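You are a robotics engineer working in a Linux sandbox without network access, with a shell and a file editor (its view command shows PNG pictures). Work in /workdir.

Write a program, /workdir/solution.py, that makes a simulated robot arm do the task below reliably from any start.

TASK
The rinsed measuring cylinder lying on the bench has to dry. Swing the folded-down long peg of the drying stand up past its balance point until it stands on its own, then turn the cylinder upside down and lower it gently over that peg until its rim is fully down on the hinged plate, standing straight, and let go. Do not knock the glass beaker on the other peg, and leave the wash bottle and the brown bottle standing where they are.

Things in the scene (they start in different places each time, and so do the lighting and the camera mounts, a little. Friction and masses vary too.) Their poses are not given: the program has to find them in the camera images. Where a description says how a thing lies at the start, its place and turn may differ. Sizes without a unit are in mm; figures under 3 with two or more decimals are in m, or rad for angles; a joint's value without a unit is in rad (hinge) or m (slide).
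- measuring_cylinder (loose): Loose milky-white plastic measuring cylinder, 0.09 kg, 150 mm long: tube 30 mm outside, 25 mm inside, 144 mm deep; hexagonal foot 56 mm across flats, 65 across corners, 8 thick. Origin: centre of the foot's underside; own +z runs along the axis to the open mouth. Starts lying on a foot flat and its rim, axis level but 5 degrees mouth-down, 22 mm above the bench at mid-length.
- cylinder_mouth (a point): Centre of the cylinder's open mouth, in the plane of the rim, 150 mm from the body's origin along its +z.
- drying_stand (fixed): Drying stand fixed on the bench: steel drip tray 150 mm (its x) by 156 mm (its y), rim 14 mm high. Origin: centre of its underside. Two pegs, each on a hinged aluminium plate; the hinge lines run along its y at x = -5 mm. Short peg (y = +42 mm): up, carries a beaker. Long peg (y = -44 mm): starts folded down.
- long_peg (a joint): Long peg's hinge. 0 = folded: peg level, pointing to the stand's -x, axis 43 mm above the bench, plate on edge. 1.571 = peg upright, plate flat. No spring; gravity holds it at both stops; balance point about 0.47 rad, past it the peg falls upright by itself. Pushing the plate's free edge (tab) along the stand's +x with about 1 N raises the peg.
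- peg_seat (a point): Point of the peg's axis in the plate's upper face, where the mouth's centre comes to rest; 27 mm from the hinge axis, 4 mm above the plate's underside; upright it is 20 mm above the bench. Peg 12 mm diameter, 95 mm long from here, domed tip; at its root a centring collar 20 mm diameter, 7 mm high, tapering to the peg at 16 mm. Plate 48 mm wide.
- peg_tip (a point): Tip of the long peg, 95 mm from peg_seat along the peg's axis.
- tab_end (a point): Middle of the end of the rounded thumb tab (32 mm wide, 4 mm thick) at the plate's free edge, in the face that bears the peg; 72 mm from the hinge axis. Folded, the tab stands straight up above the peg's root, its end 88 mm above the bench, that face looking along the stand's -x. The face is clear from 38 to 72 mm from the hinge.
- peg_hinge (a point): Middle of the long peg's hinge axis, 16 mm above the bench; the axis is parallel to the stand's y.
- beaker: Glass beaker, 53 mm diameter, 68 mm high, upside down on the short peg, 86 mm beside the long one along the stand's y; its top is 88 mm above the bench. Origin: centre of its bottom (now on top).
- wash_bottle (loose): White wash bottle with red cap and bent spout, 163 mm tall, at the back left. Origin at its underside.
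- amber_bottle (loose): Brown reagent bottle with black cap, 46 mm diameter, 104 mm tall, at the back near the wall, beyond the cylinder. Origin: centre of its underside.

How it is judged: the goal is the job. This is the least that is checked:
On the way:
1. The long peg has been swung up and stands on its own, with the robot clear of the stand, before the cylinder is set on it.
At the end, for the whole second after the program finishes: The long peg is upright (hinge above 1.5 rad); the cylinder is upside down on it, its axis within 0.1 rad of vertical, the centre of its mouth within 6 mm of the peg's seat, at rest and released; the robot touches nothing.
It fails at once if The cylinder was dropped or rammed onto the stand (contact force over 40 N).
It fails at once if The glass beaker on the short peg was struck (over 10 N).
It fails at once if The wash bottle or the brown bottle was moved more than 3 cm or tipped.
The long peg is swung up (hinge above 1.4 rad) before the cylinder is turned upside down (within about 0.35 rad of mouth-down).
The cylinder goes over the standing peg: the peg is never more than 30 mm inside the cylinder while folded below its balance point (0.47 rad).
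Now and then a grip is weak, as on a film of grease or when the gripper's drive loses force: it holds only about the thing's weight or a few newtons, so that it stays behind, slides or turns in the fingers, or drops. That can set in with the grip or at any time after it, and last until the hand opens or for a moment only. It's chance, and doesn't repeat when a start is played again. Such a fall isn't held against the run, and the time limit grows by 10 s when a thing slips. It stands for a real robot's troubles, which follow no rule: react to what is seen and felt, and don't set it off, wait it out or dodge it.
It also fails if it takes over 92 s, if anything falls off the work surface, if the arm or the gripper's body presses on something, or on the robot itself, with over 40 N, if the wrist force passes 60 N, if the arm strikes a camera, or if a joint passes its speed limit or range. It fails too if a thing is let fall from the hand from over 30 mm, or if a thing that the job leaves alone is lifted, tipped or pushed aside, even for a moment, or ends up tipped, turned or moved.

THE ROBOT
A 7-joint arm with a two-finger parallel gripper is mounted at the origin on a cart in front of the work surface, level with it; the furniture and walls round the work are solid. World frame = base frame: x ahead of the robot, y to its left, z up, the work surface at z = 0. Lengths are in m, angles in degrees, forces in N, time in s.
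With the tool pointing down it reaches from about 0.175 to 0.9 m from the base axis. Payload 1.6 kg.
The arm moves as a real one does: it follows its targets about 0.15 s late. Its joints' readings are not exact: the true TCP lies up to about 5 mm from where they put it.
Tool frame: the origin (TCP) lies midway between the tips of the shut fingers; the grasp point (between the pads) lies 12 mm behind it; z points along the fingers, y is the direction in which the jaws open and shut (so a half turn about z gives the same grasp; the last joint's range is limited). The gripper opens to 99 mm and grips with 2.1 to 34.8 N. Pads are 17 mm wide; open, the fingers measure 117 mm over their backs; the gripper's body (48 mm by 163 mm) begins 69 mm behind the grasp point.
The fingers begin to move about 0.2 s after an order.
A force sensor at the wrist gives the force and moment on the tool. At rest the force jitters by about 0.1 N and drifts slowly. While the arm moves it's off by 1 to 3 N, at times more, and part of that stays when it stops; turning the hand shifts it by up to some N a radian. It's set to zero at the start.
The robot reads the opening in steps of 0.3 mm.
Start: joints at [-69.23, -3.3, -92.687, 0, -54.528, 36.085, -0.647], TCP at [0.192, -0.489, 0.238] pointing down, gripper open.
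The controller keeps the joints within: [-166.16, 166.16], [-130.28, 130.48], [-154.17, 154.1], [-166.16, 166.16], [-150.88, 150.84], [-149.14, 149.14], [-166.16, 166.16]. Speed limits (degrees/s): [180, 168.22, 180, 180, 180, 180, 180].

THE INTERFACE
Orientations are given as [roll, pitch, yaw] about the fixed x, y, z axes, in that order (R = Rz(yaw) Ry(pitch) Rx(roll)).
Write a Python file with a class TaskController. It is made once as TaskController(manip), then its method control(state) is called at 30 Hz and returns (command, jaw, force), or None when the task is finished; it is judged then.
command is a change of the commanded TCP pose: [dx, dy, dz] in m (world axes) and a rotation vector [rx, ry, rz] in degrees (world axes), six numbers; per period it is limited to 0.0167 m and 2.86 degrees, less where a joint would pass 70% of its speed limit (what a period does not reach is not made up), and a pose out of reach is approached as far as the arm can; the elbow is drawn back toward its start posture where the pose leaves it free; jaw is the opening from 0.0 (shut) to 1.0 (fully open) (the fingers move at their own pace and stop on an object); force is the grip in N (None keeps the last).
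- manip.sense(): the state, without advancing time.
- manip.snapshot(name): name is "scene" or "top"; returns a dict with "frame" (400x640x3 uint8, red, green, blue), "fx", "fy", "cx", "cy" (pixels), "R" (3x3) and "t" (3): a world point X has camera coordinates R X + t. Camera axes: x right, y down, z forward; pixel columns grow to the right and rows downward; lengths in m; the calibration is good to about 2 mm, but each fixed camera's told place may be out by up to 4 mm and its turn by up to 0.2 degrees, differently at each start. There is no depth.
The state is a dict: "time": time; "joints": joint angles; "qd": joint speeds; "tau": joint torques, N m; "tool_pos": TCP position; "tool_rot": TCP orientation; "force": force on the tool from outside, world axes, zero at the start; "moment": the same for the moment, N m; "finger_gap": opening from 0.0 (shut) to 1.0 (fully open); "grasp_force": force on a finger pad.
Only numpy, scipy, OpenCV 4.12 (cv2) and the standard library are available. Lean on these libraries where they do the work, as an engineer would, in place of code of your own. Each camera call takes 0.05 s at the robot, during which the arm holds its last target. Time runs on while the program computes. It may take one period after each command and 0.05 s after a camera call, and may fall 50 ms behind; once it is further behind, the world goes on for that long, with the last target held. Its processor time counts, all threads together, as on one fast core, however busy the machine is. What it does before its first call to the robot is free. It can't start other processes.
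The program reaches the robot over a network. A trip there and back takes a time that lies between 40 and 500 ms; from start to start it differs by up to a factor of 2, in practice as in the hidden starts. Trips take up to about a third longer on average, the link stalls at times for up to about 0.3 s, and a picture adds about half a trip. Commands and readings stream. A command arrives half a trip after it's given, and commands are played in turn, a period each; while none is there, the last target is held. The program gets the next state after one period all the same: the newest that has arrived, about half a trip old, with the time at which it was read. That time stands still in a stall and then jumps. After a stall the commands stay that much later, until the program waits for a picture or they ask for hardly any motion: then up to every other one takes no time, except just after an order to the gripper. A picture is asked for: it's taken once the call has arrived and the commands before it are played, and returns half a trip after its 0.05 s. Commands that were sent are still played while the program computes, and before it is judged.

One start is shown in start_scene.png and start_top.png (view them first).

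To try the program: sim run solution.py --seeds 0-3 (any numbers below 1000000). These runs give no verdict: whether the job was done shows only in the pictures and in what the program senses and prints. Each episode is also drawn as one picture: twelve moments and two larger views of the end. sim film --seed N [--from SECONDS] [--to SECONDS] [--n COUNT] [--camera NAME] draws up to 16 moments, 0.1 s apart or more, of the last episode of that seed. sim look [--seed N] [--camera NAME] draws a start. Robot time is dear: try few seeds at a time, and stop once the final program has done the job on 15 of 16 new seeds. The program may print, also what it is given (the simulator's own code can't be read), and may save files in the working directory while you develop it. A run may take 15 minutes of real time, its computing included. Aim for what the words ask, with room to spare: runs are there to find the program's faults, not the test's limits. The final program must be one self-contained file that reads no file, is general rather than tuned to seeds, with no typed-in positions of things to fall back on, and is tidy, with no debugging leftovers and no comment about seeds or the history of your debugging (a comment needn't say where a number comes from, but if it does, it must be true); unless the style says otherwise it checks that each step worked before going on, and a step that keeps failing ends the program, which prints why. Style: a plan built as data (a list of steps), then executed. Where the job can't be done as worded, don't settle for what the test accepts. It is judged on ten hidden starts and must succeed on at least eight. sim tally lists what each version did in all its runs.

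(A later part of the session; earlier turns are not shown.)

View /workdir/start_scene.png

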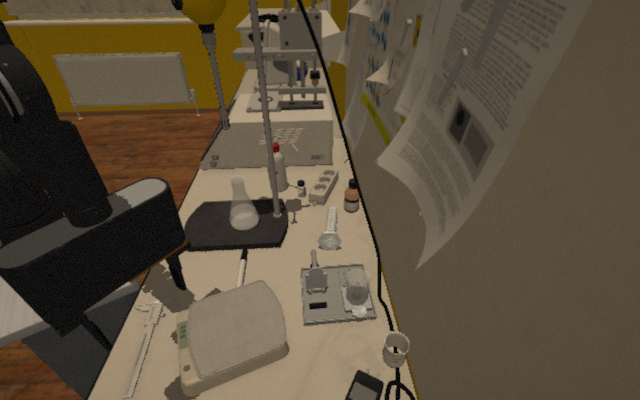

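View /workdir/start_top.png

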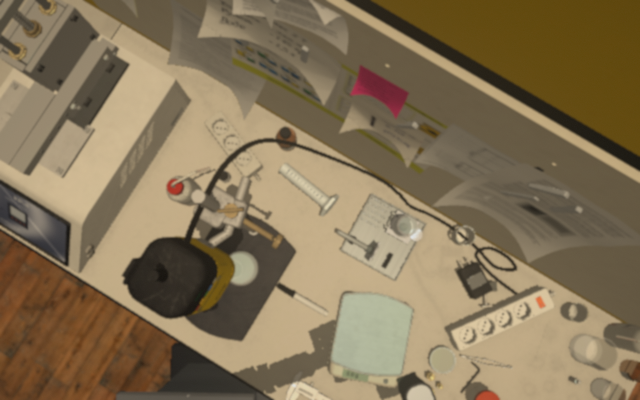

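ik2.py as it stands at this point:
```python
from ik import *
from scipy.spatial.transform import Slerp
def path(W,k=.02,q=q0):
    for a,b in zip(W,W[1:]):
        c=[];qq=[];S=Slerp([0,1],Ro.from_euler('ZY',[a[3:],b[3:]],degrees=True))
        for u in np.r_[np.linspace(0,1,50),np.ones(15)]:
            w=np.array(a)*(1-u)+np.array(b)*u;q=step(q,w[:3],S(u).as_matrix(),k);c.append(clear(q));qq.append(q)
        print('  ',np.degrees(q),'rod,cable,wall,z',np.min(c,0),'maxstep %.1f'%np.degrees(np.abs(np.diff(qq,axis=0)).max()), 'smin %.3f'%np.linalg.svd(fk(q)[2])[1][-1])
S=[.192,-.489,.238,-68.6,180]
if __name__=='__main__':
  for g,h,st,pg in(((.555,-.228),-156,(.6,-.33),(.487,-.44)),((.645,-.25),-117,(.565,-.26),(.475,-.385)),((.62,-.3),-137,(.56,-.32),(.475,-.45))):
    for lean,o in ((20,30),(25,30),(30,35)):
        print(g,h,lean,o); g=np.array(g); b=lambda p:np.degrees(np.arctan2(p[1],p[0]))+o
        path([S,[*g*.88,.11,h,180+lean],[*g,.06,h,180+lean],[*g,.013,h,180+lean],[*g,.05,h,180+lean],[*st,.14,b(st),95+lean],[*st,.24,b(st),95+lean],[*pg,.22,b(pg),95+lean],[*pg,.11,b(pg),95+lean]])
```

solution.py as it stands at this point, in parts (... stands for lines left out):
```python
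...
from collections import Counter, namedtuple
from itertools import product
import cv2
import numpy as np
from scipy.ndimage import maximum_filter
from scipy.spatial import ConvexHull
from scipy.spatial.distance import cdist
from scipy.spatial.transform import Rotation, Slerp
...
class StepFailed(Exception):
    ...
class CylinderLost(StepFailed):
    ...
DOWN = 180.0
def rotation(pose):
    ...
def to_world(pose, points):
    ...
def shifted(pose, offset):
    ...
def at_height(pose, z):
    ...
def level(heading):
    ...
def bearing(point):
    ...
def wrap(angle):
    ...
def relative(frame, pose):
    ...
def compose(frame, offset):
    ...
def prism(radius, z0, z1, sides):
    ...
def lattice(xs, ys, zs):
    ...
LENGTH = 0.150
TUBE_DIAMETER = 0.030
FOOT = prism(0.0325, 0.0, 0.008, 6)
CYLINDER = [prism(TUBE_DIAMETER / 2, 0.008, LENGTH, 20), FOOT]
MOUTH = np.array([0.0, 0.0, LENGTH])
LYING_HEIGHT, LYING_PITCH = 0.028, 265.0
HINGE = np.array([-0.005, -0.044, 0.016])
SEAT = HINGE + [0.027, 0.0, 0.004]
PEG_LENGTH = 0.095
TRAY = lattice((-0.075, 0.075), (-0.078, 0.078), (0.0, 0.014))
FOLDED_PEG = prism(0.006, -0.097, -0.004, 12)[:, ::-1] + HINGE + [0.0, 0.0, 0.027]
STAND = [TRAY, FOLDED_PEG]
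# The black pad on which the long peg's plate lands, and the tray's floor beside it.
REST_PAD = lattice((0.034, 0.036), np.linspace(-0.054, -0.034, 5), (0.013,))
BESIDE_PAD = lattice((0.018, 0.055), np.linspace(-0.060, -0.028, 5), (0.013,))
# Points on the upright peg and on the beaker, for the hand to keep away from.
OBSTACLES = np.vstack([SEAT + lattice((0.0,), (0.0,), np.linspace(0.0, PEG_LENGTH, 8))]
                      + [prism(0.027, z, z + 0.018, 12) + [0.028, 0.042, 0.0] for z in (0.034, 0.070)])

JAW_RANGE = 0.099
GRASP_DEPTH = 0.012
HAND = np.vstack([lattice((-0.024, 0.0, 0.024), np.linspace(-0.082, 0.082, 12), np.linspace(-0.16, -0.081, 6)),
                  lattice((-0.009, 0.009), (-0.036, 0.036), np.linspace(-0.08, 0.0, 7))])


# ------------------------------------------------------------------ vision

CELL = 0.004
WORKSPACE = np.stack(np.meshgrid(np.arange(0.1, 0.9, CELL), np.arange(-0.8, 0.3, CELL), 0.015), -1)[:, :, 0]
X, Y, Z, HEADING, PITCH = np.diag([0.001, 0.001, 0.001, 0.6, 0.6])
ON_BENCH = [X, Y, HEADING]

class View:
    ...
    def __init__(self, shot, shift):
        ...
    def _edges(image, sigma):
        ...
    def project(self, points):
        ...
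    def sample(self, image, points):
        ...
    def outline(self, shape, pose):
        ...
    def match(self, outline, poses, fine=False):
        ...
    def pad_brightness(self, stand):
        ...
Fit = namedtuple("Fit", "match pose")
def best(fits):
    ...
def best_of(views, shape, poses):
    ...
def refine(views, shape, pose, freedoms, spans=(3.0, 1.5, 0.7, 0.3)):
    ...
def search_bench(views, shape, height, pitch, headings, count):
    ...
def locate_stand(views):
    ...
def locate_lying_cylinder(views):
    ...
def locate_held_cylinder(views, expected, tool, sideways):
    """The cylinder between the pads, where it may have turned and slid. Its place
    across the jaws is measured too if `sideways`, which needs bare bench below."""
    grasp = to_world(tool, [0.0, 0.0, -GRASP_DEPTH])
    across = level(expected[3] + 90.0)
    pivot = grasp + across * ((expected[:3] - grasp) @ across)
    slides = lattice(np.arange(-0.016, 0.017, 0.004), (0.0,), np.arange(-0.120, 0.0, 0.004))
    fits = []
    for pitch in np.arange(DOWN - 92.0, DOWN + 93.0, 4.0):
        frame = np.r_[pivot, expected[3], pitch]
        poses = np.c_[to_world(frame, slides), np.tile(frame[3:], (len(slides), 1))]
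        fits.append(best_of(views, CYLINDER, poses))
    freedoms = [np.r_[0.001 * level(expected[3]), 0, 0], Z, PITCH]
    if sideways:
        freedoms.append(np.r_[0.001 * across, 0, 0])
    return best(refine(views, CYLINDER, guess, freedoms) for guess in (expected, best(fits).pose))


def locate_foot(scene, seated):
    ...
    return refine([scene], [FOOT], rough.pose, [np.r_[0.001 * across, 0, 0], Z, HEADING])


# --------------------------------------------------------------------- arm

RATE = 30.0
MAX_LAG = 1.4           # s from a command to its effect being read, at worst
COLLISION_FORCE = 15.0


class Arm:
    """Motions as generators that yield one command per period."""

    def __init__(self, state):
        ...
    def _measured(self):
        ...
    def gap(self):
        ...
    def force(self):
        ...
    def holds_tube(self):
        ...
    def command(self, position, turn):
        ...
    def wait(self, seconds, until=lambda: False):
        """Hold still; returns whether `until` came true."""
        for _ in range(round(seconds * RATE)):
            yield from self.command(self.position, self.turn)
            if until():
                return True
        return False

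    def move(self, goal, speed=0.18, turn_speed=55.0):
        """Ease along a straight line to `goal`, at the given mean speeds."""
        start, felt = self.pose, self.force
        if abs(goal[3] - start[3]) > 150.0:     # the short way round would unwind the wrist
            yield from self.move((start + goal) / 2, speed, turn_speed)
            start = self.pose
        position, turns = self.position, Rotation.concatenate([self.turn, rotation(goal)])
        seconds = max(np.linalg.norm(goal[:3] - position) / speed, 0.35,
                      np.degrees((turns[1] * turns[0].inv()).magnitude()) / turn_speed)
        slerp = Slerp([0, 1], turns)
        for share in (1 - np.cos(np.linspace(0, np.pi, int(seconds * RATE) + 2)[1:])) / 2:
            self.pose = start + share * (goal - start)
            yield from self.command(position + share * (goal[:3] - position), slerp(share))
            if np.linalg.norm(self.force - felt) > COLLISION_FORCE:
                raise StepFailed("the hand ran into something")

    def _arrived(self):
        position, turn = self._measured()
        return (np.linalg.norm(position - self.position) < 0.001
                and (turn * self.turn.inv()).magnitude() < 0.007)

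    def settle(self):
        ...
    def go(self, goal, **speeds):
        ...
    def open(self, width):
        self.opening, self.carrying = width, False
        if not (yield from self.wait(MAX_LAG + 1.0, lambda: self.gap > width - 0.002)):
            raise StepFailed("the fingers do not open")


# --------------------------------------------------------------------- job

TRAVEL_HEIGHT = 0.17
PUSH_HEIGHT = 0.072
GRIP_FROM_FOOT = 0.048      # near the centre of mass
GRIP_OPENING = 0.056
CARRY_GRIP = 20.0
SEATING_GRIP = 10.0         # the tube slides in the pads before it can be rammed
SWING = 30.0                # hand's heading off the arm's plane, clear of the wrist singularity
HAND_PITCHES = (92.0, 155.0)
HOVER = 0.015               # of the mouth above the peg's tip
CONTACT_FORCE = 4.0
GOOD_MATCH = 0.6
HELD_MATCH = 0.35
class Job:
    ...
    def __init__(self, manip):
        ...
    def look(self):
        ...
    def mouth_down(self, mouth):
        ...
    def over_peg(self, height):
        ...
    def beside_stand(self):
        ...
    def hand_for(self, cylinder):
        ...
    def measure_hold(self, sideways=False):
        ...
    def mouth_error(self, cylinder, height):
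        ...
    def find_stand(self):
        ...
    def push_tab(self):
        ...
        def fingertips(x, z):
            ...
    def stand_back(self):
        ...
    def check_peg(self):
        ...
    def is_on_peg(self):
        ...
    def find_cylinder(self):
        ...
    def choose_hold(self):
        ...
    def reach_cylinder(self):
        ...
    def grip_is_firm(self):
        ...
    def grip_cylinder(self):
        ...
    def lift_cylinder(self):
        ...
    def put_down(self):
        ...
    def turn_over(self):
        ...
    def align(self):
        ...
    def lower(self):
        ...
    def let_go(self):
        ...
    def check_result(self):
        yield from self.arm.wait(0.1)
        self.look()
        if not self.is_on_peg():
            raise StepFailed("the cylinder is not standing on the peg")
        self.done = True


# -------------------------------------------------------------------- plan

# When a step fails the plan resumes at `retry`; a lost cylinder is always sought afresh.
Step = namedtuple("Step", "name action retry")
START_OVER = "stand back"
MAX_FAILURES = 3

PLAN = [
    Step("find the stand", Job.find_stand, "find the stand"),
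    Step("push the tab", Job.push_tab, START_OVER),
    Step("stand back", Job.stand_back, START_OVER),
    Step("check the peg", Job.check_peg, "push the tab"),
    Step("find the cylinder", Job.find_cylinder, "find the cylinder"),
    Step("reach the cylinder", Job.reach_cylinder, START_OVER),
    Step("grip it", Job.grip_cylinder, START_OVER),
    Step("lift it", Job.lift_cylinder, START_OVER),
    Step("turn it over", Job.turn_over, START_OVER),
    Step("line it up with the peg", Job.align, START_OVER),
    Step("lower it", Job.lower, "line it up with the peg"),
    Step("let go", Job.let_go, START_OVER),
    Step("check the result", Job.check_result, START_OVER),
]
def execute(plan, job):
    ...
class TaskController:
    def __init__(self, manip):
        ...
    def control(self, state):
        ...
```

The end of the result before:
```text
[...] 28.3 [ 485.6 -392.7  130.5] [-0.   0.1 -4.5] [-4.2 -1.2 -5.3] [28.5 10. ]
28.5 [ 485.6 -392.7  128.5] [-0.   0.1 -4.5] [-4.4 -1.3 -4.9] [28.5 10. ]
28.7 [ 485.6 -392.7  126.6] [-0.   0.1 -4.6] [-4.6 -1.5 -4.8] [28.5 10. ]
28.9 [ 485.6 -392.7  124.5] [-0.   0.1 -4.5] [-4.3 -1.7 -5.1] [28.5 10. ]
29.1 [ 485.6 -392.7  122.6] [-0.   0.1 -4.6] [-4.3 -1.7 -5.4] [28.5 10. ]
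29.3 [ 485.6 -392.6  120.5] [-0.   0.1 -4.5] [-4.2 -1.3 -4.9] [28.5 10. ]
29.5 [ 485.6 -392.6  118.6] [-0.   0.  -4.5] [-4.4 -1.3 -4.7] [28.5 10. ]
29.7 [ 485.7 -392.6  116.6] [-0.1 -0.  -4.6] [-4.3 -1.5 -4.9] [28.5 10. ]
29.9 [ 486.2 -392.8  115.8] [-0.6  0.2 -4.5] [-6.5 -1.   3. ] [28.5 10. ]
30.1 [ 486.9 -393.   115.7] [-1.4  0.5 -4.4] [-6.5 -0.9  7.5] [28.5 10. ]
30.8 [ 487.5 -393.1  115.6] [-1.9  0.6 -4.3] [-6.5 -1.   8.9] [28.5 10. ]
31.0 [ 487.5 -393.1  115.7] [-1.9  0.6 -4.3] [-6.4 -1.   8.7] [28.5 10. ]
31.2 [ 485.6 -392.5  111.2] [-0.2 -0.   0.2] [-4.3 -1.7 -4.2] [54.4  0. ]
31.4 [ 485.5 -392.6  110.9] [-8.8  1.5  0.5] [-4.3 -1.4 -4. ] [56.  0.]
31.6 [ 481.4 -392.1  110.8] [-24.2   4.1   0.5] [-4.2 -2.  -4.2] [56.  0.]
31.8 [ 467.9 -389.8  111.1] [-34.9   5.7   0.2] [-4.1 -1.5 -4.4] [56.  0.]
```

```bash
cd /workdir; python3 - <<'E'
s=open('solution.py').read()
def rep(a,b):
    global s
    assert s.count(a)==1,a
    s=s.replace(a,b)
def cut(a,b,new):
    global s
    i=s.index(a);j=s.index(b,i);s=s[:i]+new+s[j:]
cut("# Points on the upright peg and on the beaker","# ------------------------------------------------------------------ vision",'''

# --------------------------------------------------------------- clearance
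# Bodies are rows of spheres, [x, y, z, radius].

def rod(start, end, radius, count):
    return np.c_[np.linspace(start, end, count), np.full(count, radius)]


def placed(pose, spheres):
    return np.c_[to_world(pose, spheres[:, :3]), spheres[:, 3]]


# Keep-out zones of the fixed furniture: the wall, and the homogeniser's column,
# carriage, head, shaft and flask. The overhead parts include a margin.
WALL_NORMAL, WALL_DISTANCE = level(-30.3), 0.80
FURNITURE = np.vstack([rod((0.535, -0.147, 0.02), (0.535, -0.147, 0.74), 0.012, 40),
                       rod((0.570, -0.170, 0.59), (0.490, -0.228, 0.59), 0.045, 5),
                       rod((0.445, -0.118, 0.58), (0.445, -0.118, 0.76), 0.070, 5),
                       rod((0.445, -0.118, 0.10), (0.445, -0.118, 0.52), 0.025, 15),
                       [[0.445, -0.118, 0.045, 0.045]]])
PEG_AND_BEAKER = np.vstack([rod(SEAT, SEAT + [0.0, 0.0, PEG_LENGTH - 0.006], 0.007, 10),
                            rod((0.028, 0.042, 0.03), (0.028, 0.042, 0.068), 0.034, 3)])
CYLINDER_BODY = np.vstack([rod((0, 0, 0.02), (0, 0, 0.14), 0.016, 8), [[0.0, 0.0, 0.004, 0.032]]])

JAW_RANGE = 0.099
GRASP_DEPTH = 0.012
TOOL_LENGTH, WRIST_LINK = 0.298, 0.132
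HAND = np.vstack([rod((0, -0.058, z), (0, 0.058, z), 0.026, 6) for z in (-0.103, -0.125, -0.145)]
                 + [rod((0, y, -0.075), (0, y, -0.006), 0.008, 6) for y in (-0.032, 0.032)]
                 + [rod((0, 0, -0.18), (0, 0, -0.26), 0.035, 3)])
MARGIN = 0.008


def unit(vectors):
    return vectors / np.linalg.norm(vectors, axis=-1, keepdims=True)


def clearance(start, goal, things, load):
    """Least distance to the furniture and to `things` as the hand moves from `start`
    to `goal`, with `load` in it. Wrist and forearm are placed approximately."""
    shares = np.linspace(0.0, 1.0, 14)
    turns = Slerp([0, 1], Rotation.concatenate([rotation(start), rotation(goal)]))(shares).as_matrix()
    tips = np.linspace(start[:3], goal[:3], len(shares))
    hand = np.vstack([HAND, load])
    hand_points = hand[:, :3] @ turns.transpose(0, 2, 1) + tips[:, None]
    wrist = tips - TOOL_LENGTH * turns[:, :, 2]
    elbow = 0.1 * unit(wrist * [1, 1, 0]) + [0.0, 0.0, 0.63]
    knuckle = wrist + WRIST_LINK * unit(unit(elbow - wrist) - turns[:, :, 2])
    arm_points = np.concatenate([np.linspace(wrist, knuckle, 3), np.linspace(knuckle, elbow, 9)])
    points = np.vstack([hand_points.reshape(-1, 3), arm_points.reshape(-1, 3)])
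    radii = np.r_[np.tile(hand[:, 3], len(shares)), np.full(arm_points.size // 3, 0.06)]
    obstacles = np.vstack([FURNITURE, things])
    gaps = (cdist(points, obstacles[:, :3]) - obstacles[:, 3]).min(axis=1)
    return (np.minimum(gaps, WALL_DISTANCE - points @ WALL_NORMAL) - radii).min()


def find_route(start, goal, things, load):
    """Waypoints from `start` to `goal`: straight if that is clear, else by the
    roomiest of some detours. None if there is no way."""
    def is_short_turn(a, b):    # a longer turn would be taken the other way round
        return abs(a[3] - b[3]) < 175.0

    def room(via):
        if not (is_short_turn(start, via) and is_short_turn(via, goal)):
            return -np.inf
        return min(clearance(start, via, things, load), clearance(via, goal, things, load))

    if is_short_turn(start, goal) and clearance(start, goal, things, load) > MARGIN:
        return [goal]
    if min(clearance(end, end, things, load) for end in (start, goal)) <= MARGIN:
        return None
    middle = (start + goal) / 2
    places = [start[:2], middle[:2], goal[:2], 0.88 * start[:2], 0.88 * goal[:2]]
    turns = [start[3:], goal[3:], middle[3:], [middle[3], start[4]]]
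    heights = (0.085, max(start[2], goal[2], TRAVEL_HEIGHT))
    via = max((np.r_[xy, z, turn] for xy, z, turn in product(places, heights, turns)), key=room)
    return [via, goal] if room(via) > MARGIN else None


''')
rep("MARGIN = 0.008\n","MARGIN = 0.008\nTRAVEL_HEIGHT = 0.15\n")
rep("TRAVEL_HEIGHT = 0.17\n","")
# arm
cut("    def move(self, goal","    def _arrived",'''    def move(self, goal, speed=0.18, turn_speed=45.0):
        """Ease along a straight line to `goal`, at the given mean speeds; back off on a collision."""
        start, position, felt = self.pose, self.position, self.force
        turns = Rotation.concatenate([self.turn, rotation(goal)])
        seconds = max(np.linalg.norm(goal[:3] - position) / speed, 0.35,
                      np.degrees((turns[1] * turns[0].inv()).magnitude()) / turn_speed)
        slerp = Slerp([0, 1], turns)
        shares = (1 - np.cos(np.linspace(0, np.pi, int(seconds * RATE) + 2))) / 2

        def advance_to(share):
            self.pose = start + share * (goal - start)
            yield from self.command(position + share * (goal[:3] - position), slerp(share))

        for i, share in enumerate(shares[1:]):
            yield from advance_to(share)
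            if np.linalg.norm(self.force - felt) > COLLISION_FORCE:
                for earlier in shares[i::-1]:
                    yield from advance_to(earlier)
                raise StepFailed("the hand ran into something")

''')
rep("COLLISION_FORCE = 15.0","COLLISION_FORCE = 12.0")
rep("np.arange(DOWN - 92.0, DOWN + 93.0, 4.0)","np.arange(DOWN - 92.0, DOWN + 93.0, 4.0)")
cut("PUSH_HEIGHT = 0.072","# -------------------------------------------------------------------- plan",'''PUSH_HEIGHT = 0.074
GRIP_FROM_FOOT = 0.048      # near the centre of mass
GRIP_OPENING = 0.056
CARRY_GRIP = 20.0
SEATING_GRIP = 10.0         # the tube slides in the pads before it can be rammed
SWING = 30.0                # hand's heading off the arm's plane, clear of the wrist singularity
SLOPED = 150.0              # the empty hand's pitch, which keeps the wrist low
HAND_PITCHES = (88.0, 152.0)    # at which the cylinder can be set on the peg
HOVER = PEG_LENGTH + 0.015  # of the mouth above the seat
CONTACT_FORCE = 3.5
GOOD_MATCH = 0.6
HELD_MATCH = 0.42
NOTHING = np.empty((0, 4))


class Job:
    """The steps' actions, and what is known about the scene so far."""

    def __init__(self, manip):
        self.manip = manip
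        self.arm = Arm(manip.sense())
        self.shifts = np.zeros((2, 3))  # make both cameras agree on the stand
        self.views = None
        self.stand = self.seat = None
        self.lying = None               # the cylinder's pose when last seen on the bench
        self.free_place = None          # where it lay at first
        self.hold = None                # the hand's pose relative to the cylinder
        self.can_turn_over = False      # whether that hold will do for the peg
        self.done = False

    def look(self):
        self.views = [View(self.manip.snapshot(name), shift)
                      for name, shift in zip(("top", "scene"), self.shifts)]

    def mouth_down(self, mouth):
        """The cylinder's pose upside down with its mouth at a given point."""
        return np.r_[mouth + MOUTH, bearing(mouth) + SWING, DOWN]

    def over_peg(self, height):
        return self.mouth_down(self.seat + [0.0, 0.0, height])

    def beside_stand(self):
        """Mouth down, low over the bare bench that the folded peg pointed to."""
        return self.mouth_down(to_world(self.stand, [-0.128, 0.0, 0.06]))

    def hand_for(self, cylinder):
        return compose(cylinder, self.hold)

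    def cylinder_in(self, hand):
        turn = np.r_[0.0, 0.0, 0.0, hand[3], hand[4] - self.hold[4]]
        return shifted(turn, hand[:3] - to_world(turn, self.hold[:3]))

    def route(self, start, goal, loaded=False, avoid=NOTHING):
        load = placed(relative(self.hold, np.zeros(5)), CYLINDER_BODY) if loaded else NOTHING
        return find_route(start, goal, np.vstack([placed(self.stand, PEG_AND_BEAKER), avoid]), load)

    def travel(self, goal, avoid=NOTHING, **speeds):
        route = self.route(self.arm.pose, goal, self.arm.holds_tube(), avoid)
        if route is None:
            raise StepFailed("there is no clear way for the arm")
        for waypoint in route:
            yield from self.arm.move(waypoint, **speeds)
        yield from self.arm.settle()

    # The peg

    def find_stand(self):
        yield from self.arm.wait(0.1)
        self.look()
        fits = locate_stand(self.views)
        if min(fit.match for fit in fits) < GOOD_MATCH:
            raise StepFailed("the drying stand is not seen by both cameras")
        self.stand = np.mean([fit.pose for fit in fits], axis=0)
        self.shifts = np.array([(self.stand - fit.pose)[:3] for fit in fits])
        self.seat = to_world(self.stand, SEAT)

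    def push_tab(self):
        """Sweep the shut fingertips along the stand's x, between the peg and the tab's end."""
        def fingertips(x, z):
            return np.r_[to_world(self.stand, [x, HINGE[1], z]), bearing(self.seat) + SWING / 2, SLOPED]

        self.arm.opening = 0.0
        yield from self.travel(fingertips(-0.04, TRAVEL_HEIGHT))
        yield from self.arm.move(fingertips(-0.04, PUSH_HEIGHT), speed=0.1)
        yield from self.arm.move(fingertips(0.056, PUSH_HEIGHT), speed=0.045)
        yield from self.arm.move(fingertips(0.056, TRAVEL_HEIGHT), speed=0.1)

    def stand_back(self):
        """Empty the hand and take it out of the cameras' way."""
        arm = self.arm
        if arm.holds_tube():
            yield from self.put_down()
        if arm.gap > 0.01:
            yield from self.let_go()
        elif arm.pose[2] < 0.08:
            yield from arm.move(at_height(arm.pose, 0.08), speed=0.1)
        ahead = bearing(self.seat) - 14.0
        lookout = 0.88 * np.linalg.norm(self.seat[:2]) * level(ahead)
        yield from self.travel(np.r_[lookout[:2], TRAVEL_HEIGHT, ahead + SWING / 2, SLOPED])

    def check_peg(self):
        """The plate hides its black pad only when it lies flat."""
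        yield from self.arm.wait(0.1)
        self.look()
        if max(view.pad_brightness(self.stand) for view in self.views) < 0.62:
            raise StepFailed("the long peg is not standing")

    # Picking up

    def is_on_peg(self):
        seated = self.over_peg(0.0)
        fit = locate_foot(self.views[1], seated)
        return fit.match > HELD_MATCH and np.linalg.norm((fit.pose - seated)[:3]) < 0.010

    def find_cylinder(self):
        yield from self.arm.wait(0.1)
        self.look()
        fit = locate_lying_cylinder(self.views)
        if fit.match > GOOD_MATCH:
            self.lying = fit.pose
            ahead = bearing(self.lying)
            self.lying[3] = ahead + np.clip(wrap(self.lying[3] - ahead), -162.0, 162.0)     # last joint's range
            if self.free_place is None:
                self.free_place = self.lying
        elif self.lying is not None and self.is_on_peg():
            self.done = True
        else:
            raise StepFailed(f"the cylinder is not seen on the bench (match {fit.match:.2f})")

    @staticmethod
    def backed_off(grasp):
        return shifted(grasp, rotation(grasp).apply([0.0, 0.0, -0.08]))

    @staticmethod
    def lifted(grasp):
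        return shifted(grasp, [0.0, 0.0, 0.06] - 0.02 * level(bearing(grasp)))

    def choose_hold(self):
        """Lean the hand toward the foot as far as there is room for. If no hold
        will do for the peg, take one with which to lay the cylinder in a free place."""
        for_peg = [(True, lean, GRIP_FROM_FOOT) for lean in (35.0, 25.0, 15.0)]
        for_moving = product([False], (5.0, -10.0, 20.0, -25.0), (0.06, 0.11))
        for self.can_turn_over, lean, from_foot in [*for_peg, *for_moving]:
            pitch = lean - 90.0
            self.hold = np.r_[to_world(np.r_[0.0, 0.0, from_foot, 0.0, pitch], [0.0, 0.0, GRASP_DEPTH]), 0.0, pitch]
            grasp = self.hand_for(self.lying)
            target = (self.hand_for(self.beside_stand()) if self.can_turn_over
                      else self.lifted(self.hand_for(self.free_place)))
            if (self.route(self.backed_off(grasp), grasp) == [grasp]
                    and self.route(self.lifted(grasp), target, loaded=True)
                    and self.route(self.arm.pose, self.backed_off(grasp), avoid=placed(self.lying, CYLINDER_BODY))):
                return
        raise StepFailed("there is no room to grip the cylinder where it lies")

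    def reach_cylinder(self):
        self.choose_hold()
        grasp = self.hand_for(self.lying)
        self.arm.opening = GRIP_OPENING
        yield from self.travel(self.backed_off(grasp), avoid=placed(self.lying, CYLINDER_BODY))
        yield from self.arm.go(grasp, speed=0.055)

    def grip_is_firm(self):
        return self.arm.holds_tube() and self.arm.state["grasp_force"] > 0.6 * CARRY_GRIP

    def grip_cylinder(self):
        arm = self.arm
        arm.opening, arm.grip = 0.0, CARRY_GRIP
        yield from arm.wait(MAX_LAG + 0.6, self.grip_is_firm)
        yield from arm.wait(0.2)
        if not self.grip_is_firm():
            felt = f"gap {1000 * arm.gap:.0f} mm, {arm.state['grasp_force']:.1f} N"
            yield from arm.open(GRIP_OPENING)
            raise StepFailed(f"no firm grip on the tube ({felt})")
        arm.carrying = True

    def lift_cylinder(self):
        arm, grasp = self.arm, self.arm.pose
        yield from arm.go(shifted(grasp, [0.0, 0.0, 0.02]), speed=0.04)
        if not self.grip_is_firm():
            arm.carrying = False
            yield from arm.go(shifted(grasp, [0.0, 0.0, 0.002]), speed=0.04)
            yield from arm.open(GRIP_OPENING)
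            raise StepFailed("the grip went weak on lifting")
        yield from arm.move(self.lifted(grasp), speed=0.08)

    def put_down(self):
        """Lay the cylinder where it lay at first, however it sits in the hand."""
        hand = self.hand_for(self.free_place)
        hand[4] = np.clip(hand[4], DOWN - 35.0, DOWN + 35.0)
        lowest = min(to_world(self.cylinder_in(hand), np.vstack(CYLINDER))[:, 2].min(), hand[2] - 0.008)
        hand[2] += 0.003 - lowest
        yield from self.travel(self.lifted(hand))
        yield from self.arm.go(hand, speed=0.04)

    # Setting it on the peg

    def measure_hold(self, sideways=False):
        """Look at the held cylinder, update the hold and return the cylinder's pose."""
        hand = self.arm.pose
        self.look()
        fit = locate_held_cylinder(self.views, self.cylinder_in(hand), hand, sideways)
        if fit.match < HELD_MATCH:
            raise StepFailed(f"the held cylinder cannot be made out (match {fit.match:.2f})")
        self.hold = relative(fit.pose, hand)
        return fit.pose

    def turn_over(self):
        if not self.can_turn_over:
            raise StepFailed("the cylinder has to be laid down and gripped anew")
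        yield from self.travel(self.hand_for(self.beside_stand()), turn_speed=40.0)
        self.measure_hold(sideways=True)

    def align(self):
        """Bring the mouth over the peg's tip, and correct until the cameras agree."""
        arm = self.arm
        for _ in range(5):
            goal = self.hand_for(self.over_peg(HOVER))
            if not HAND_PITCHES[0] <= goal[4] <= HAND_PITCHES[1]:
                raise StepFailed("the cylinder has turned too far in the fingers")
            if np.linalg.norm(goal[:2] - arm.pose[:2]) > 0.02:
                high = goal[2] + 0.025
                yield from arm.move(np.r_[arm.pose[:2], high, arm.pose[3], goal[4]], speed=0.12)
                yield from arm.move(at_height(goal, high), speed=0.12)
            yield from arm.go(goal, speed=0.06, turn_speed=25.0)
            cylinder = self.measure_hold()
            error = to_world(cylinder, MOUTH) - self.seat - [0.0, 0.0, HOVER]
            if np.linalg.norm(error[:2]) < 0.003 and abs(error[2]) < 0.006 and abs(cylinder[4] - DOWN) < 2.0:
                return
        raise StepFailed("the cylinder does not stay in line with the peg")

    def lower(self):
        """Lower until the rim is felt on the plate, and see that it is there."""
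        arm = self.arm
        arm.grip = SEATING_GRIP
        hover = self.hand_for(self.over_peg(HOVER))
        yield from arm.go(hover, speed=0.03, turn_speed=10.0)
        yield from arm.wait(0.2)
        free, height = arm.force, HOVER
        while height > -0.005 and arm.force[2] - free[2] < CONTACT_FORCE:
            speed = 0.02 if height > PEG_LENGTH - 0.02 else 0.035 if height > 0.022 else 0.008
            height -= speed / RATE
            arm.pose = shifted(arm.pose, [0.0, 0.0, -speed / RATE])
            yield from arm.command(arm.pose[:3], arm.turn)
        yield from arm.wait(0.5)
        yield from arm.move(at_height(arm.pose, arm.state["tool_pos"][2] - 0.0005))     # stop pressing
        self.look()
        if not self.is_on_peg():
            arm.grip = CARRY_GRIP
            yield from arm.go(shifted(hover, [0.0, 0.0, 0.04]), speed=0.07)
            self.measure_hold()
            raise StepFailed("the cylinder did not go down to the plate")

    def let_go(self):
        """Open and draw back; a hand under the upturned cylinder's foot leaves level."""
        arm = self.arm
        yield from arm.open(GRIP_OPENING)
        if arm.pose[2] > 0.08:
            yield from arm.go(shifted(arm.pose, -0.09 * level(arm.pose[3])), speed=0.08)
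        else:
            yield from arm.move(self.backed_off(arm.pose), speed=0.08)

    def check_result(self):
        yield from self.arm.wait(0.1)
        self.look()
        if not self.is_on_peg():
            raise StepFailed("the cylinder is not standing on the peg")
        self.done = True


''')
rep("self.route(self.backed_off(grasp), grasp) == [grasp]","len(self.route(self.backed_off(grasp), grasp) or []) == 1")
rep('''    freedoms = [np.r_[0.001 * level(expected[3]), 0, 0], Z, PITCH]''','''    freedoms = [np.r_[0.001 * level(expected[3]), 0, 0], Z, PITCH]''')
rep('''needs bare bench below."""
''','''needs the top camera and
    bare bench below."""
    views = views if sideways else views[1:]
''')
open('solution.py','w').write(s)
E
cat > mock.py <<'E'
import sys,io,contextlib,time,numpy as np,solution as so,ik
from scipy.spatial.transform import Rotation as Ro
ST=[[.5023,-.4745,256.9,.5828,-.3508,233.5],[.513,-.4264,251.6,.5742,-.3084,233.8],[.525,-.4557,246,.5594,-.3016,230],[.5349,-.449,231.9,.5283,-.2884,204],[.557,-.4397,238.7,.5518,-.3097,226.5],[.5234,-.3844,244.7,.6156,-.3072,243.3],[.5236,-.4508,246,.5781,-.3431,223.3],[.5254,-.4247,241.4,.5764,-.3171,242.2],[.5306,-.4188,242.9,.5955,-.308,223.4],[.5722,-.4522,233.6,.5767,-.3184,236],[.5677,-.4488,251.4,.5879,-.277,238],[.5223,-.4414,230.2,.5415,-.2836,221.8]]
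class V:
    def pad_brightness(s,p):return 1
def run(st,drop=None,pitchslip=0):
    W=dict(q=ik.q0.copy(),t=0,gap=.099,tube=False,ly=np.array([*st[3:5],.028,st[5],265]),drop=drop,seated=False)
    def state():
        p,R,*_=ik.fk(W['q']);return dict(time=W['t'],tool_pos=p,tool_rot=Ro.from_matrix(R).as_euler('xyz',degrees=True),force=np.zeros(3),finger_gap=W['gap']/.099,grasp_force=20.*W['tube'])
    class M: sense=lambda s:state()
    def look(j): j.views=[V(),V()];W['t']+=.9
    so.Job.look=look
    so.locate_stand=lambda v:[so.Fit(1,np.array([*st[:2],0,st[2],0]))]*2
    so.locate_lying_cylinder=lambda v:so.Fit(1,W['ly'].copy())
    so.locate_held_cylinder=lambda v,e,*a:so.Fit(1,e)
    so.Job.is_on_peg=lambda j:True
    c=so.TaskController(M());p,R,*_=ik.fk(W['q']);R=Ro.from_matrix(R);C=[];Q=[];cpu=0;lost=0;holds=[]
    buf=io.StringIO()
    with contextlib.redirect_stdout(buf):
        for n in range(4000):
            s=state();t=time.process_time();r=c.control(s);dt=time.process_time()-t;W['t']+=1/30+max(0,dt-.03);cpu+=max(0,dt-.03)
            if r is None:break
            p=p+r[0][:3];R=Ro.from_rotvec(r[0][3:],degrees=True)*R
            q=ik.step(W['q'],p,R.as_matrix(),.02);d=np.abs(q-W['q']).max()/np.radians(4.2)
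            W['q']=W['q']+(q-W['q'])/max(d,1);a,B,*_=ik.fk(W['q'])
            if d>1 or np.linalg.norm(a-p)>.002 or (Ro.from_matrix(B)*R.inv()).magnitude()>.01: p,R=a,Ro.from_matrix(B);lost+=1
            if r[1]==0 and W['gap']>.04 and p[2]<.04:W['tube']=True;holds.append((int(c.job.hold[4]+90),c.job.can_turn_over))
            if r[1]>0 and W['tube']:W['tube']=False;W['ly']=c.job.cylinder_in(c.job.arm.pose)
            if W['tube'] and W['drop'] is not None and p[2]>W['drop'][0]:W['tube']=False;W['ly']=W['drop'][1];W['drop']=None
            W['gap']=.0285 if W['tube'] else r[1]*.099
            if n%3==0:C.append(ik.clear(W['q']));Q.append(np.degrees(W['q']))
    C=np.array(C);out=buf.getvalue().strip().split('\n')
    return 't=%.0f cpu %.1f'%(W['t'],cpu),C.min(0),'@%.0f'%(C[:,0].argmin()/10),np.abs(Q).max(0),'lost',lost,holds,[o[-45:] for o in out[-2:]] if 'stands' not in out[-1] else 'ok'
if __name__=='__main__':
    a=int(sys.argv[2]);b=int(sys.argv[3])
    for i in range(a,b):
        rg=np.random.default_rng(i);st=np.array(ST[i%12])
        if sys.argv[1]=='n':
            if i>=12: st+=rg.uniform(-1,1,6)*[.015,.015,6,.015,.015,8]
            print(i,*run(st),flush=True)
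        else:
            while 1:
                h=rg.uniform(0,360);mid=so.to_world(np.array([*st[:2],0,st[2],0]),[-.16,0,0])+rg.uniform(-.05,.05,3);ly=np.r_[(mid+.06*so.level(h))[:2],.028,h,265];b_=so.placed(ly,so.CYLINDER_BODY)
                loc=so.rotation([0,0,0,st[2],0]).inv().apply(b_[:,:3]-[*st[:2],0])
                if loc[:,0].max()<-.06 and np.linalg.norm(b_[:,:2]-[.46,-.14],axis=1).min()>.12:break
            print(i,(mid[:2]*1e3),int(h),*run(st,(rg.uniform(.03,.15),ly)),flush=True)
E
export OMP_NUM_THREADS=1; for k in 0 1 2 3; do python3 mock.py n $((k*6)) $((k*6+6)) > o$k.txt 2>&1 & done; wait; cat o[0-3].txt
python3 - <<'E'
from ik2 import *
import solution as so
S=np.array(S);G=np.array([.64,-.335,.18,-27,165])
for u in(.7,.8,.85,.9,1):
    print(u,so.clearance(S,S+u*(G-S),so.NOTHING,so.NOTHING));path([S,S+u*(G-S)])
path([S,[.55,-.3,.08,-156,210],[.575,-.295,.12,-77,167]])
E
```

```text
0 t=34 cpu 0.0 [81.  8. 35. 70.] @13 [ 81.  33. 132.  74.  55.  36. 110.] lost 0 [(35, True)] ok
1 t=34 cpu 0.0 [58. 31. 64. 70.] @14 [ 80.  28. 136.  74.  55.  36. 110.] lost 0 [(35, True)] ok
2 t=34 cpu 0.0 [65. 49. 81. 70.] @14 [ 79.  26. 133.  74.  55.  36. 110.] lost 0 [(35, True)] ok
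3 t=35 cpu 0.0 [54. 70. 97. 70.] @12 [ 77.  16. 133.  74.  55.  36. 110.] lost 0 [(35, True)] ok
4 t=34 cpu 0.0 [64. 50. 83. 70.] @2 [ 75.  25. 131.  74.  55.  36. 110.] lost 0 [(35, True)] ok
5 t=34 cpu 0.0 [ 30. -12.  26.  70.] @14 [ 78.  35. 140.  73.  55.  39. 109.] lost 0 [(35, True)] ok
6 t=34 cpu 0.0 [78. 19. 44. 70.] @14 [ 79.  29. 133.  74.  55.  36. 110.] lost 0 [(35, True)] ok
7 t=34 cpu 0.0 [61. 24. 56. 70.] @14 [ 78.  31. 136.  74.  55.  38. 110.] lost 0 [(35, True)] ok
8 t=34 cpu 0.0 [56. 16. 47. 70.] @14 [ 78.  28. 136.  74.  55.  36. 110.] lost 0 [(35, True)] ok
9 t=34 cpu 0.0 [62. 24. 57. 70.] @14 [ 73.  30. 129.  75.  55.  36. 110.] lost 0 [(35, True)] ok
10 t=34 cpu 0.0 [46. 29. 69. 70.] @14 [ 74.  28. 128.  75.  55.  36. 109.] lost 0 [(35, True)] ok
11 t=34 cpu 0.0 [ 59.  65. 106.  70.] @12 [ 79.  20. 136.  74.  55.  36. 110.] lost 0 [(35, True)] ok
12 t=34 cpu 0.0 [87. 19. 42. 70.] @14 [ 82.  31. 135.  74.  55.  36. 110.] lost 0 [(35, True)] ok
13 t=34 cpu 0.0 [51. 31. 63. 70.] @14 [ 78.  30. 136.  74.  55.  37. 110.] lost 0 [(35, True)] ok
14 t=34 cpu 0.0 [61. 41. 73. 70.] @14 [ 77.  26. 131.  74.  55.  36. 110.] lost 0 [(35, True)] ok
15 t=35 cpu 0.0 [54. 76. 91. 70.] @12 [ 76.  16. 134.  74.  55.  36. 110.] lost 0 [(35, True)] ok
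16 t=35 cpu 0.0 [62. 49. 82. 70.] @2 [ 74.  22. 131.  74.  55.  36. 110.] lost 0 [(35, True)] ok
17 t=34 cpu 0.0 [39. -8. 27. 70.] @15 [ 77.  35. 138.  73.  55.  39. 109.] lost 0 [(35, True)] ok
18 t=34 cpu 0.0 [74. 34. 62. 70.] @14 [ 79.  27. 135.  74.  55.  36. 110.] lost 0 [(35, True)] ok
19 t=34 cpu 0.0 [58. 33. 61. 70.] @14 [ 79.  31. 138.  73.  55.  39. 109.] lost 0 [(35, True)] ok
20 t=35 cpu 0.0 [58. 19. 47. 70.] @14 [ 78.  27. 137.  74.  55.  36. 110.] lost 0 [(35, True)] ok
21 t=34 cpu 0.0 [58. 35. 64. 70.] @14 [ 72.  30. 128.  75.  55.  37. 109.] lost 0 [(35, True)] ok
22 t=34 cpu 0.0 [46. 19. 58. 70.] @13 [ 74.  31. 128.  75.  55.  37. 109.] lost 0 [(35, True)] ok
23 t=34 cpu 0.0 [60. 70. 94. 70.] @14 [ 78.  20. 136.  74.  55.  36. 110.] lost 0 [(35, True)] ok
0.7 0.01170078100787482
   [-37.   5. -91.  -0. -46.  29.   2.] rod,cable,wall,z [ 13. 131. 154. 265.] maxstep 0.7 smin 0.243
0.8 -0.021301998072265654
   [-34.   8. -89.  -0. -44.  28.   1.] rod,cable,wall,z [-18.  89. 130. 259.] maxstep 0.8 smin 0.240
0.85 -0.03650963135519236
   [-32.   9. -87.  -0. -43.  28.   1.] rod,cable,wall,z [-32.  68. 118. 255.] maxstep 0.8 smin 0.238
0.9 -0.04998475536853623
   [-31.  11. -86.  -0. -42.  28.   0.] rod,cable,wall,z [-41.  49. 106. 252.] maxstep 0.9 smin 0.236
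1 -0.06470663178191606
   [-28.  15. -83.   0. -40.  28.  -1.] rod,cable,wall,z [-42.  11.  75. 246.] maxstep 1.0 smin 0.231
   [ -47.    9. -104.   33.  -43.   18.   94.] rod,cable,wall,z [ 96. 114. 128. 137.] maxstep 2.3 smin 0.248
   [-21.  12. -91. -11. -43.  26.  59.] rod,cable,wall,z [-47.  34.  91. 137.] maxstep 1.0 smin 0.242
```

```bash
cd /workdir; export OMP_NUM_THREADS=1; for k in 0 1 2 3; do python3 mock.py d $((k*12)) $((k*12+12)) > o$k.txt 2>&1 & done; wait; cat o[0-3].txt
python3 - <<'E'
from ik2 import *
path([S,[.5,-.40,.17,-10,135],[.645,-.36,.155,-10,135],[.695,-.36,.155,-10,135]])
E
```

```text
0 [ 516. -365.] 229 t=17 cpu 0.0 [81.  8. 35. 70.] @13 [ 70.  33. 118.  32.  55.  36.  73.] lost 0 [(35, True)] ["ck' failed: there is no clear way for the arm", "Giving up: 'stand back' keeps failing."]
1 [ 609. -310.] 184 t=46 cpu 0.0 [54. 23. 29. 70.] @24 [ 80.  36. 136.  74.  55.  49. 119.] lost 0 [(35, True), (35, True)] ok
2 [ 570. -278.] 94 t=16 cpu 0.0 [72. 49. 81. 70.] @13 [ 69.  26. 119.  33.  55.  36.  76.] lost 0 [(35, True)] ["ck' failed: there is no clear way for the arm", "Giving up: 'stand back' keeps failing."]
3 [ 607. -293.] 30 t=25 cpu 0.0 [ 55.  93. 121.  70.] @12 [ 69.  16. 119.  36.  55.  36.  98.] lost 0 [(35, True)] ['is no room to grip the cylinder where it lies', "iving up: 'reach the cylinder' keeps failing."]
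4 [ 641. -255.] 339 t=17 cpu 0.0 [64. 50. 83. 70.] @2 [ 69.  25. 118.  33.  55.  36.  78.] lost 0 [(35, True)] ["ck' failed: there is no clear way for the arm", "Giving up: 'stand back' keeps failing."]
5 [ 623. -238.] 289 t=24 cpu 0.0 [ 59. -14.  26.  70.] @2 [ 69.  35. 124.  30.  55.  39.  71.] lost 0 [(35, True)] ['is no room to grip the cylinder where it lies', "iving up: 'reach the cylinder' keeps failing."]
6 [ 573. -318.] 193 t=47 cpu 0.0 [78. 19. 44. 70.] @14 [ 79.  29. 133.  74.  55.  36. 110.] lost 0 [(35, True), (35, True)] ok
7 [ 642. -257.] 225 t=44 cpu 0.0 [53. 17. 48. 70.] @22 [ 78.  31. 136.  74.  55.  38. 110.] lost 0 [(35, True), (35, True)] ok
8 [ 652. -294.] 117 t=17 cpu 0.0 [56. 16. 47. 70.] @14 [ 69.  28. 121.  46.  55.  36.  84.] lost 0 [(35, True)] ["ck' failed: there is no clear way for the arm", "Giving up: 'stand back' keeps failing."]
9 [ 646. -313.] 313 t=17 cpu 0.0 [62. 24. 57. 70.] @14 [ 69.  30. 116.  32.  55.  36.  72.] lost 0 [(35, True)] ["ck' failed: there is no clear way for the arm", "Giving up: 'stand back' keeps failing."]
10 [ 582. -278.] 184 t=47 cpu 0.0 [41. 29. 53. 70.] @21 [ 74.  33. 128.  75.  55.  47. 119.] lost 0 [(35, True), (35, True)] ok
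11 [ 625. -308.] 46 t=24 cpu 0.0 [ 59.  74. 106.  70.] @12 [ 69.  20. 121.  34.  55.  36.  83.] lost 0 [(35, True)] ['is no room to grip the cylinder where it lies', "iving up: 'reach the cylinder' keeps failing."]
12 [ 583. -350.] 90 t=24 cpu 0.0 [116.   8.  35.  70.] @2 [ 70.  33. 118.  32.  55.  36.  74.] lost 0 [(35, True)] ['is no room to grip the cylinder where it lies', "iving up: 'reach the cylinder' keeps failing."]
13 [ 608. -263.] 27 t=26 cpu 0.0 [58. 31. 64. 70.] @14 [ 69.  28. 124.  49.  55.  36.  74.] lost 0 [(35, True)] ['is no room to grip the cylinder where it lies', "iving up: 'reach the cylinder' keeps failing."]
14 [ 595. -283.] 230 t=44 cpu 0.0 [76. 40. 68. 70.] @12 [ 79.  28. 133.  74.  55.  36. 110.] lost 0 [(35, True), (35, True)] ok
15 [ 665. -339.] 249 t=17 cpu 0.0 [ 54.  73. 120.  70.] @12 [ 69.  16. 119.  36.  55.  36.  97.] lost 0 [(35, True)] ["ck' failed: there is no clear way for the arm", "Giving up: 'stand back' keeps failing."]
16 [ 633. -344.] 204 t=17 cpu 0.0 [64. 50. 83. 70.] @2 [ 69.  25. 118.  33.  55.  36.  78.] lost 0 [(35, True)] ["ck' failed: there is no clear way for the arm", "Giving up: 'stand back' keeps failing."]
17 [ 580. -247.] 77 t=16 cpu 0.0 [ 43. -12.  26.  70.] @14 [ 69.  35. 124.  30.  55.  39.  70.] lost 0 [(35, True)] ["ck' failed: there is no clear way for the arm", "Giving up: 'stand back' keeps failing."]
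18 [ 610. -327.] 143 t=26 cpu 0.0 [78. 19. 44. 70.] @14 [ 69.  29. 123.  61.  55.  36.  81.] lost 0 [(35, True)] ['is no room to grip the cylinder where it lies', "iving up: 'reach the cylinder' keeps failing."]
19 [ 645. -307.] 151 t=24 cpu 0.0 [71. 24. 56. 70.] @2 [ 69.  31. 122.  30.  55.  38.  68.] lost 0 [(35, True)] ['is no room to grip the cylinder where it lies', "iving up: 'reach the cylinder' keeps failing."]
20 [ 600. -314.] 100 t=25 cpu 0.0 [62. 13. 47. 70.] @14 [ 69.  28. 121.  34.  55.  36.  84.] lost 0 [(35, True)] ['is no room to grip the cylinder where it lies', "iving up: 'reach the cylinder' keeps failing."]
21 [ 678. -302.] 281 t=17 cpu 0.0 [62. 24. 57. 70.] @14 [ 69.  30. 116.  32.  55.  36.  72.] lost 0 [(35, True)] ["ck' failed: there is no clear way for the arm", "Giving up: 'stand back' keeps failing."]
22 [ 589. -338.] 131 t=16 cpu 0.0 [54. 29. 69. 70.] @12 [ 69.  28. 115.  32.  55.  36.  73.] lost 0 [(35, True)] ["ck' failed: there is no clear way for the arm", "Giving up: 'stand back' keeps failing."]
23 [ 639. -356.] 249 t=17 cpu 0.0 [ 59.  65. 106.  70.] @12 [ 69.  20. 121.  34.  55.  36.  82.] lost 0 [(35, True)] ["ck' failed: there is no clear way for the arm", "Giving up: 'stand back' keeps failing."]
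24 [ 529. -311.] 118 t=16 cpu 0.0 [83.  8. 35. 70.] @13 [ 70.  33. 118.  32.  55.  36.  73.] lost 0 [(35, True)] ["ck' failed: there is no clear way for the arm", "Giving up: 'stand back' keeps failing."]
25 [ 536. -248.] 43 t=24 cpu 0.0 [82. 31. 64. 70.] @12 [ 69.  28. 122.  32.  55.  36.  74.] lost 0 [(35, True)] ['is no room to grip the cylinder where it lies', "iving up: 'reach the cylinder' keeps failing."]
26 [ 564. -353.] 176 t=17 cpu 0.0 [65. 49. 81. 70.] @14 [ 69.  26. 119.  33.  55.  36.  76.] lost 0 [(35, True)] ["ck' failed: there is no clear way for the arm", "Giving up: 'stand back' keeps failing."]
27 [ 615. -361.] 251 t=27 cpu 0.0 [ 54.  70. 120.  70.] @12 [ 69.  16. 121.  60.  55.  36.  97.] lost 0 [(35, True)] ['is no room to grip the cylinder where it lies', "iving up: 'reach the cylinder' keeps failing."]
28 [ 679. -276.] 306 t=24 cpu 0.0 [64. 49. 83. 70.] @2 [ 69.  25. 118.  33.  55.  36.  79.] lost 0 [(35, True)] ['is no room to grip the cylinder where it lies', "iving up: 'reach the cylinder' keeps failing."]
29 [ 592. -238.] 18 t=24 cpu 0.0 [ 59. -12.  26.  70.] @2 [ 69.  35. 124.  30.  55.  39.  70.] lost 0 [(35, True)] ['is no room to grip the cylinder where it lies', "iving up: 'reach the cylinder' keeps failing."]
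30 [ 625. -322.] 281 t=25 cpu 0.0 [87. 19. 44. 70.] @2 [ 69.  29. 119.  33.  55.  36.  81.] lost 0 [(35, True)] ['is no room to grip the cylinder where it lies', "iving up: 'reach the cylinder' keeps failing."]
31 [ 582. -275.] 352 t=16 cpu 0.0 [61. 24. 56. 70.] @14 [ 69.  31. 121.  30.  55.  38.  68.] lost 0 [(35, True)] ["ck' failed: there is no clear way for the arm", "Giving up: 'stand back' keeps failing."]
32 [ 611. -289.] 57 t=17 cpu 0.0 [56. 16. 47. 70.] @14 [ 69.  28. 121.  34.  55.  36.  84.] lost 0 [(35, True)] ["ck' failed: there is no clear way for the arm", "Giving up: 'stand back' keeps failing."]
33 [ 674. -283.] 159 t=16 cpu 0.0 [65. 24. 57. 70.] @14 [ 69.  30. 116.  32.  55.  36.  72.] lost 0 [(35, True)] ["ck' failed: there is no clear way for the arm", "Giving up: 'stand back' keeps failing."]
34 [ 656. -323.] 1 t=16 cpu 0.0 [54. 29. 69. 70.] @12 [ 69.  28. 115.  32.  55.  36.  73.] lost 0 [(35, True)] ["ck' failed: there is no clear way for the arm", "Giving up: 'stand back' keeps failing."]
35 [ 621. -275.] 121 t=24 cpu 0.0 [ 59.  72. 106.  70.] @12 [ 69.  20. 121.  34.  55.  36.  83.] lost 0 [(35, True)] ['is no room to grip the cylinder where it lies', "iving up: 'reach the cylinder' keeps failing."]
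36 [ 528. -279.] 65 t=16 cpu 0.0 [81.  8. 35. 70.] @13 [ 70.  33. 118.  32.  55.  36.  73.] lost 0 [(35, True)] ["ck' failed: there is no clear way for the arm", "Giving up: 'stand back' keeps failing."]
37 [ 580. -318.] 253 t=43 cpu 0.0 [70. 21. 29. 70.] @22 [ 80.  37. 136.  74.  55.  46. 110.] lost 0 [(35, True), (35, True)] ok
38 [ 565. -287.] 174 t=48 cpu 0.1 [43. 49. 81. 70.] @23 [ 79.  29. 133.  74.  55.  44. 131.] lost 0 [(35, True), (35, True)] ok
39 [ 638. -360.] 180 t=17 cpu 0.0 [ 54.  73. 120.  70.] @12 [ 69.  16. 119.  36.  55.  36.  97.] lost 0 [(35, True)] ["ck' failed: there is no clear way for the arm", "Giving up: 'stand back' keeps failing."]
40 [ 659. -259.] 262 t=17 cpu 0.0 [64. 50. 83. 70.] @2 [ 69.  25. 118.  33.  55.  36.  78.] lost 0 [(35, True)] ["ck' failed: there is no clear way for the arm", "Giving up: 'stand back' keeps failing."]
41 [ 619. -277.] 343 t=17 cpu 0.0 [ 36. -12.  26.  70.] @14 [ 69.  35. 124.  35.  55.  39.  70.] lost 0 [(35, True)] ["ck' failed: there is no clear way for the arm", "Giving up: 'stand back' keeps failing."]
42 [ 583. -269.] 278 t=44 cpu 0.0 [34. -0. 25. 70.] @20 [ 83.  35. 137.  92.  55.  47. 127.] lost 10 [(35, True), (25, True)] ok
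43 [ 574. -259.] 211 t=44 cpu 0.0 [63. 24. 56. 70.] @23 [ 78.  31. 136.  74.  55.  38. 110.] lost 0 [(35, True), (35, True)] ok
44 [ 579. -286.] 44 t=24 cpu 0.0 [67. 16. 47. 70.] @2 [ 69.  28. 121.  34.  55.  36.  84.] lost 0 [(35, True)] ['is no room to grip the cylinder where it lies', "iving up: 'reach the cylinder' keeps failing."]
45 [ 670. -297.] 206 t=16 cpu 0.0 [65. 24. 57. 70.] @2 [ 69.  30. 116.  32.  55.  36.  72.] lost 0 [(35, True)] ["ck' failed: there is no clear way for the arm", "Giving up: 'stand back' keeps failing."]
46 [ 576. -320.] 326 t=26 cpu 0.0 [46. 29. 69. 70.] @14 [ 69.  28. 118.  52.  55.  36.  73.] lost 0 [(35, True)] ['is no room to grip the cylinder where it lies', "iving up: 'reach the cylinder' keeps failing."]
47 [ 650. -322.] 267 t=27 cpu 0.0 [ 59.  65. 106.  70.] @12 [ 69.  20. 123.  60.  55.  36.  82.] lost 0 [(35, True)] ['is no room to grip the cylinder where it lies', "iving up: 'reach the cylinder' keeps failing."]
   [ -59.   -9. -119.   47.  -37.   10.  -75.] rod,cable,wall,z [171. 208. 183. 212.] maxstep 2.6 smin 0.201
   [ -42.    4. -108.   41.  -31.    4.  -60.] rod,cable,wall,z [101.  65.  78. 197.] maxstep 0.4 smin 0.159
   [ -38.   10. -102.   38.  -30.    2.  -54.] rod,cable,wall,z [ 86.  18.  35. 197.] maxstep 0.1 smin 0.157
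```

```bash
cd /workdir; python3 - <<'E'
s=open('solution.py').read()
def rep(a,b):
    global s
    assert s.count(a)==1,a
    s=s.replace(a,b)
def cut(a,b,new):
    global s
    i=s.index(a);j=s.index(b,i);s=s[:i]+new+s[j:]
rep("rod((0.570, -0.170, 0.59), (0.490, -0.228, 0.59), 0.045, 5)","rod((0.570, -0.170, 0.60), (0.490, -0.228, 0.60), 0.035, 5)")
rep("rod((0.445, -0.118, 0.58), (0.445, -0.118, 0.76), 0.070, 5)","rod((0.445, -0.118, 0.59), (0.445, -0.118, 0.76), 0.060, 5)")
open('solution.py','w').write(s)
E
cat > dbg.py <<'E'
from solution import *
import solution as so
from mock import ST
np.set_printoptions(precision=0,suppress=True,linewidth=200)
st=ST[2];stand=np.array([*st[:2],0,st[2],0]);T=placed(stand,PEG_AND_BEAKER)
for xy in((.6,-.3),(.57,-.25),(.55,-.33)):
  print(xy,'rows heading, cols lean 35 25 15 5 -10 -20 -35 ; grasp / +45mm')
  for h in range(-180,180,30):
    ly=np.r_[np.array(xy)+.06*level(h)[:2],.028,h,265];r=[]
    for lean in(35,25,15,5,-10,-20,-35):
        p=lean-90;hold=np.r_[to_world(np.r_[0,0,.05,0,p],[0,0,.012]),0,p];g=compose(ly,hold);u=shifted(g,[0,0,.045])
        r.append('%4d/%-4d'%(1e3*clearance(g,g,T,NOTHING),1e3*clearance(u,u,T,NOTHING)))
    print('%5d'%h,*r)
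g=np.array([.6,-.31,.1,-126,210]);ahead=bearing(to_world(stand,SEAT))-14;L=np.r_[(.88*.66*level(ahead))[:2],.15,ahead+15,150]
print([round(1e3*clearance(a,b,T,NOTHING)) for a,b in((g,g),(L,L),(g,L))],find_route(g,L,T,NOTHING))
E
python3 dbg.py
```

```text
(0.6, -0.3) rows heading, cols lean 35 25 15 5 -10 -20 -35 ; grasp / +45mm
 -180   57/57     57/57     33/28     14/2     -14/-24   -24/-32   -79/-79 
 -150   68/81     74/74     51/39     18/3     -33/-36   -64/-64   -42/-42 
 -120   46/46     46/46     46/38     18/3     -39/-40   -60/-61   -29/-28 
  -90   -6/-6     16/16     37/25     17/2     -44/-44   -65/-64   -18/-17 
  -60  -62/-62   -23/-23    18/10     15/0     -21/-20   -52/-53   -63/-58 
  -30  -82/-82   -37/-37    10/-5     12/-2      7/7       5/3      -1/-2  
    0  -61/-61   -22/-30   -11/-23    10/-5     37/35     59/58     57/57  
   30  -58/-60   -60/-61   -27/-34     9/-6     58/46     68/68     65/78  
   60  -42/-41   -63/-63   -32/-33     6/-6     46/46     46/46     46/46  
   90  -40/-38   -69/-69   -37/-36     6/-4     38/31     14/14    -17/-17 
  120  -73/-69   -51/-50   -18/-17     8/-2     15/13    -25/-25   -80/-80 
  150    0/1       3/3       8/9      11/0       6/-3    -40/-40  -103/-103
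(0.57, -0.25) rows heading, cols lean 35 25 15 5 -10 -20 -35 ; grasp / +45mm
 -180   12/11      7/7       7/7      -7/-8    -28/-35   -50/-50   -47/-47 
 -150   53/53     41/41     29/28     -5/-6    -51/-52   -64/-62   -39/-39 
 -120   73/73     74/67     39/30     -4/-6    -70/-67   -52/-52   -13/-13 
  -90   44/44     60/47     33/19     -5/-6    -62/-62   -48/-49   -11/-10 
  -60  -11/-11    27/17     16/1      -8/-8    -52/-49   -72/-78   -42/-41 
  -30  -31/-31    -4/-15    -3/-18   -12/-12   -18/-17   -24/-24   -32/-32 
    0  -43/-45   -47/-48   -23/-32   -15/-15     8/8       7/7       8/9   
   30  -56/-55   -61/-59   -48/-50   -18/-18    21/22     31/31     46/47  
   60  -15/-16   -59/-58   -61/-59   -19/-19    46/39     57/57     56/56  
   90  -10/-11   -55/-54   -53/-58   -17/-17    38/25     65/55     34/34  
  120  -55/-59   -78/-71   -46/-47   -15/-14    19/4      25/23    -29/-29 
  150  -28/-28   -25/-22   -18/-18   -11/-10    -5/-18    -2/-11   -51/-51 
(0.55, -0.33) rows heading, cols lean 35 25 15 5 -10 -20 -35 ; grasp / +45mm
 -180   38/48     44/56     51/60     45/33     15/0       0/-8    -51/-51 
 -150   28/50     46/66     54/72     46/35      0/-12   -35/-35   -67/-69 
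 -120   38/62     54/74     70/70     46/34    -15/-15   -56/-58   -47/-48 
  -90   21/21     44/44     65/54     45/33     -7/-6    -51/-53   -54/-52 
  -60  -34/-34     4/4      46/34     42/30     11/11    -14/-16   -45/-47 
  -30  -54/-54    -9/-9     34/17     40/27     44/44     45/44     47/47  
    0  -33/-33     2/-9     17/1      37/25     59/67     47/60     37/47  
   30  -59/-58   -30/-30     6/-8     36/23     60/79     50/73     24/48  
   60  -62/-65   -51/-52    -7/-7     36/24     74/74     65/74     24/59  
   90  -73/-69   -45/-46     0/0      37/25     66/60     42/42     11/11  
  120  -37/-34   -10/-10    17/16     40/28     43/37      2/2     -52/-52 
  150   46/45     45/45     45/40     43/31     34/17    -12/-12   -75/-75 
[47, 140, 47] [array([  0.,  -0.,   0., -43., 150.])]
```

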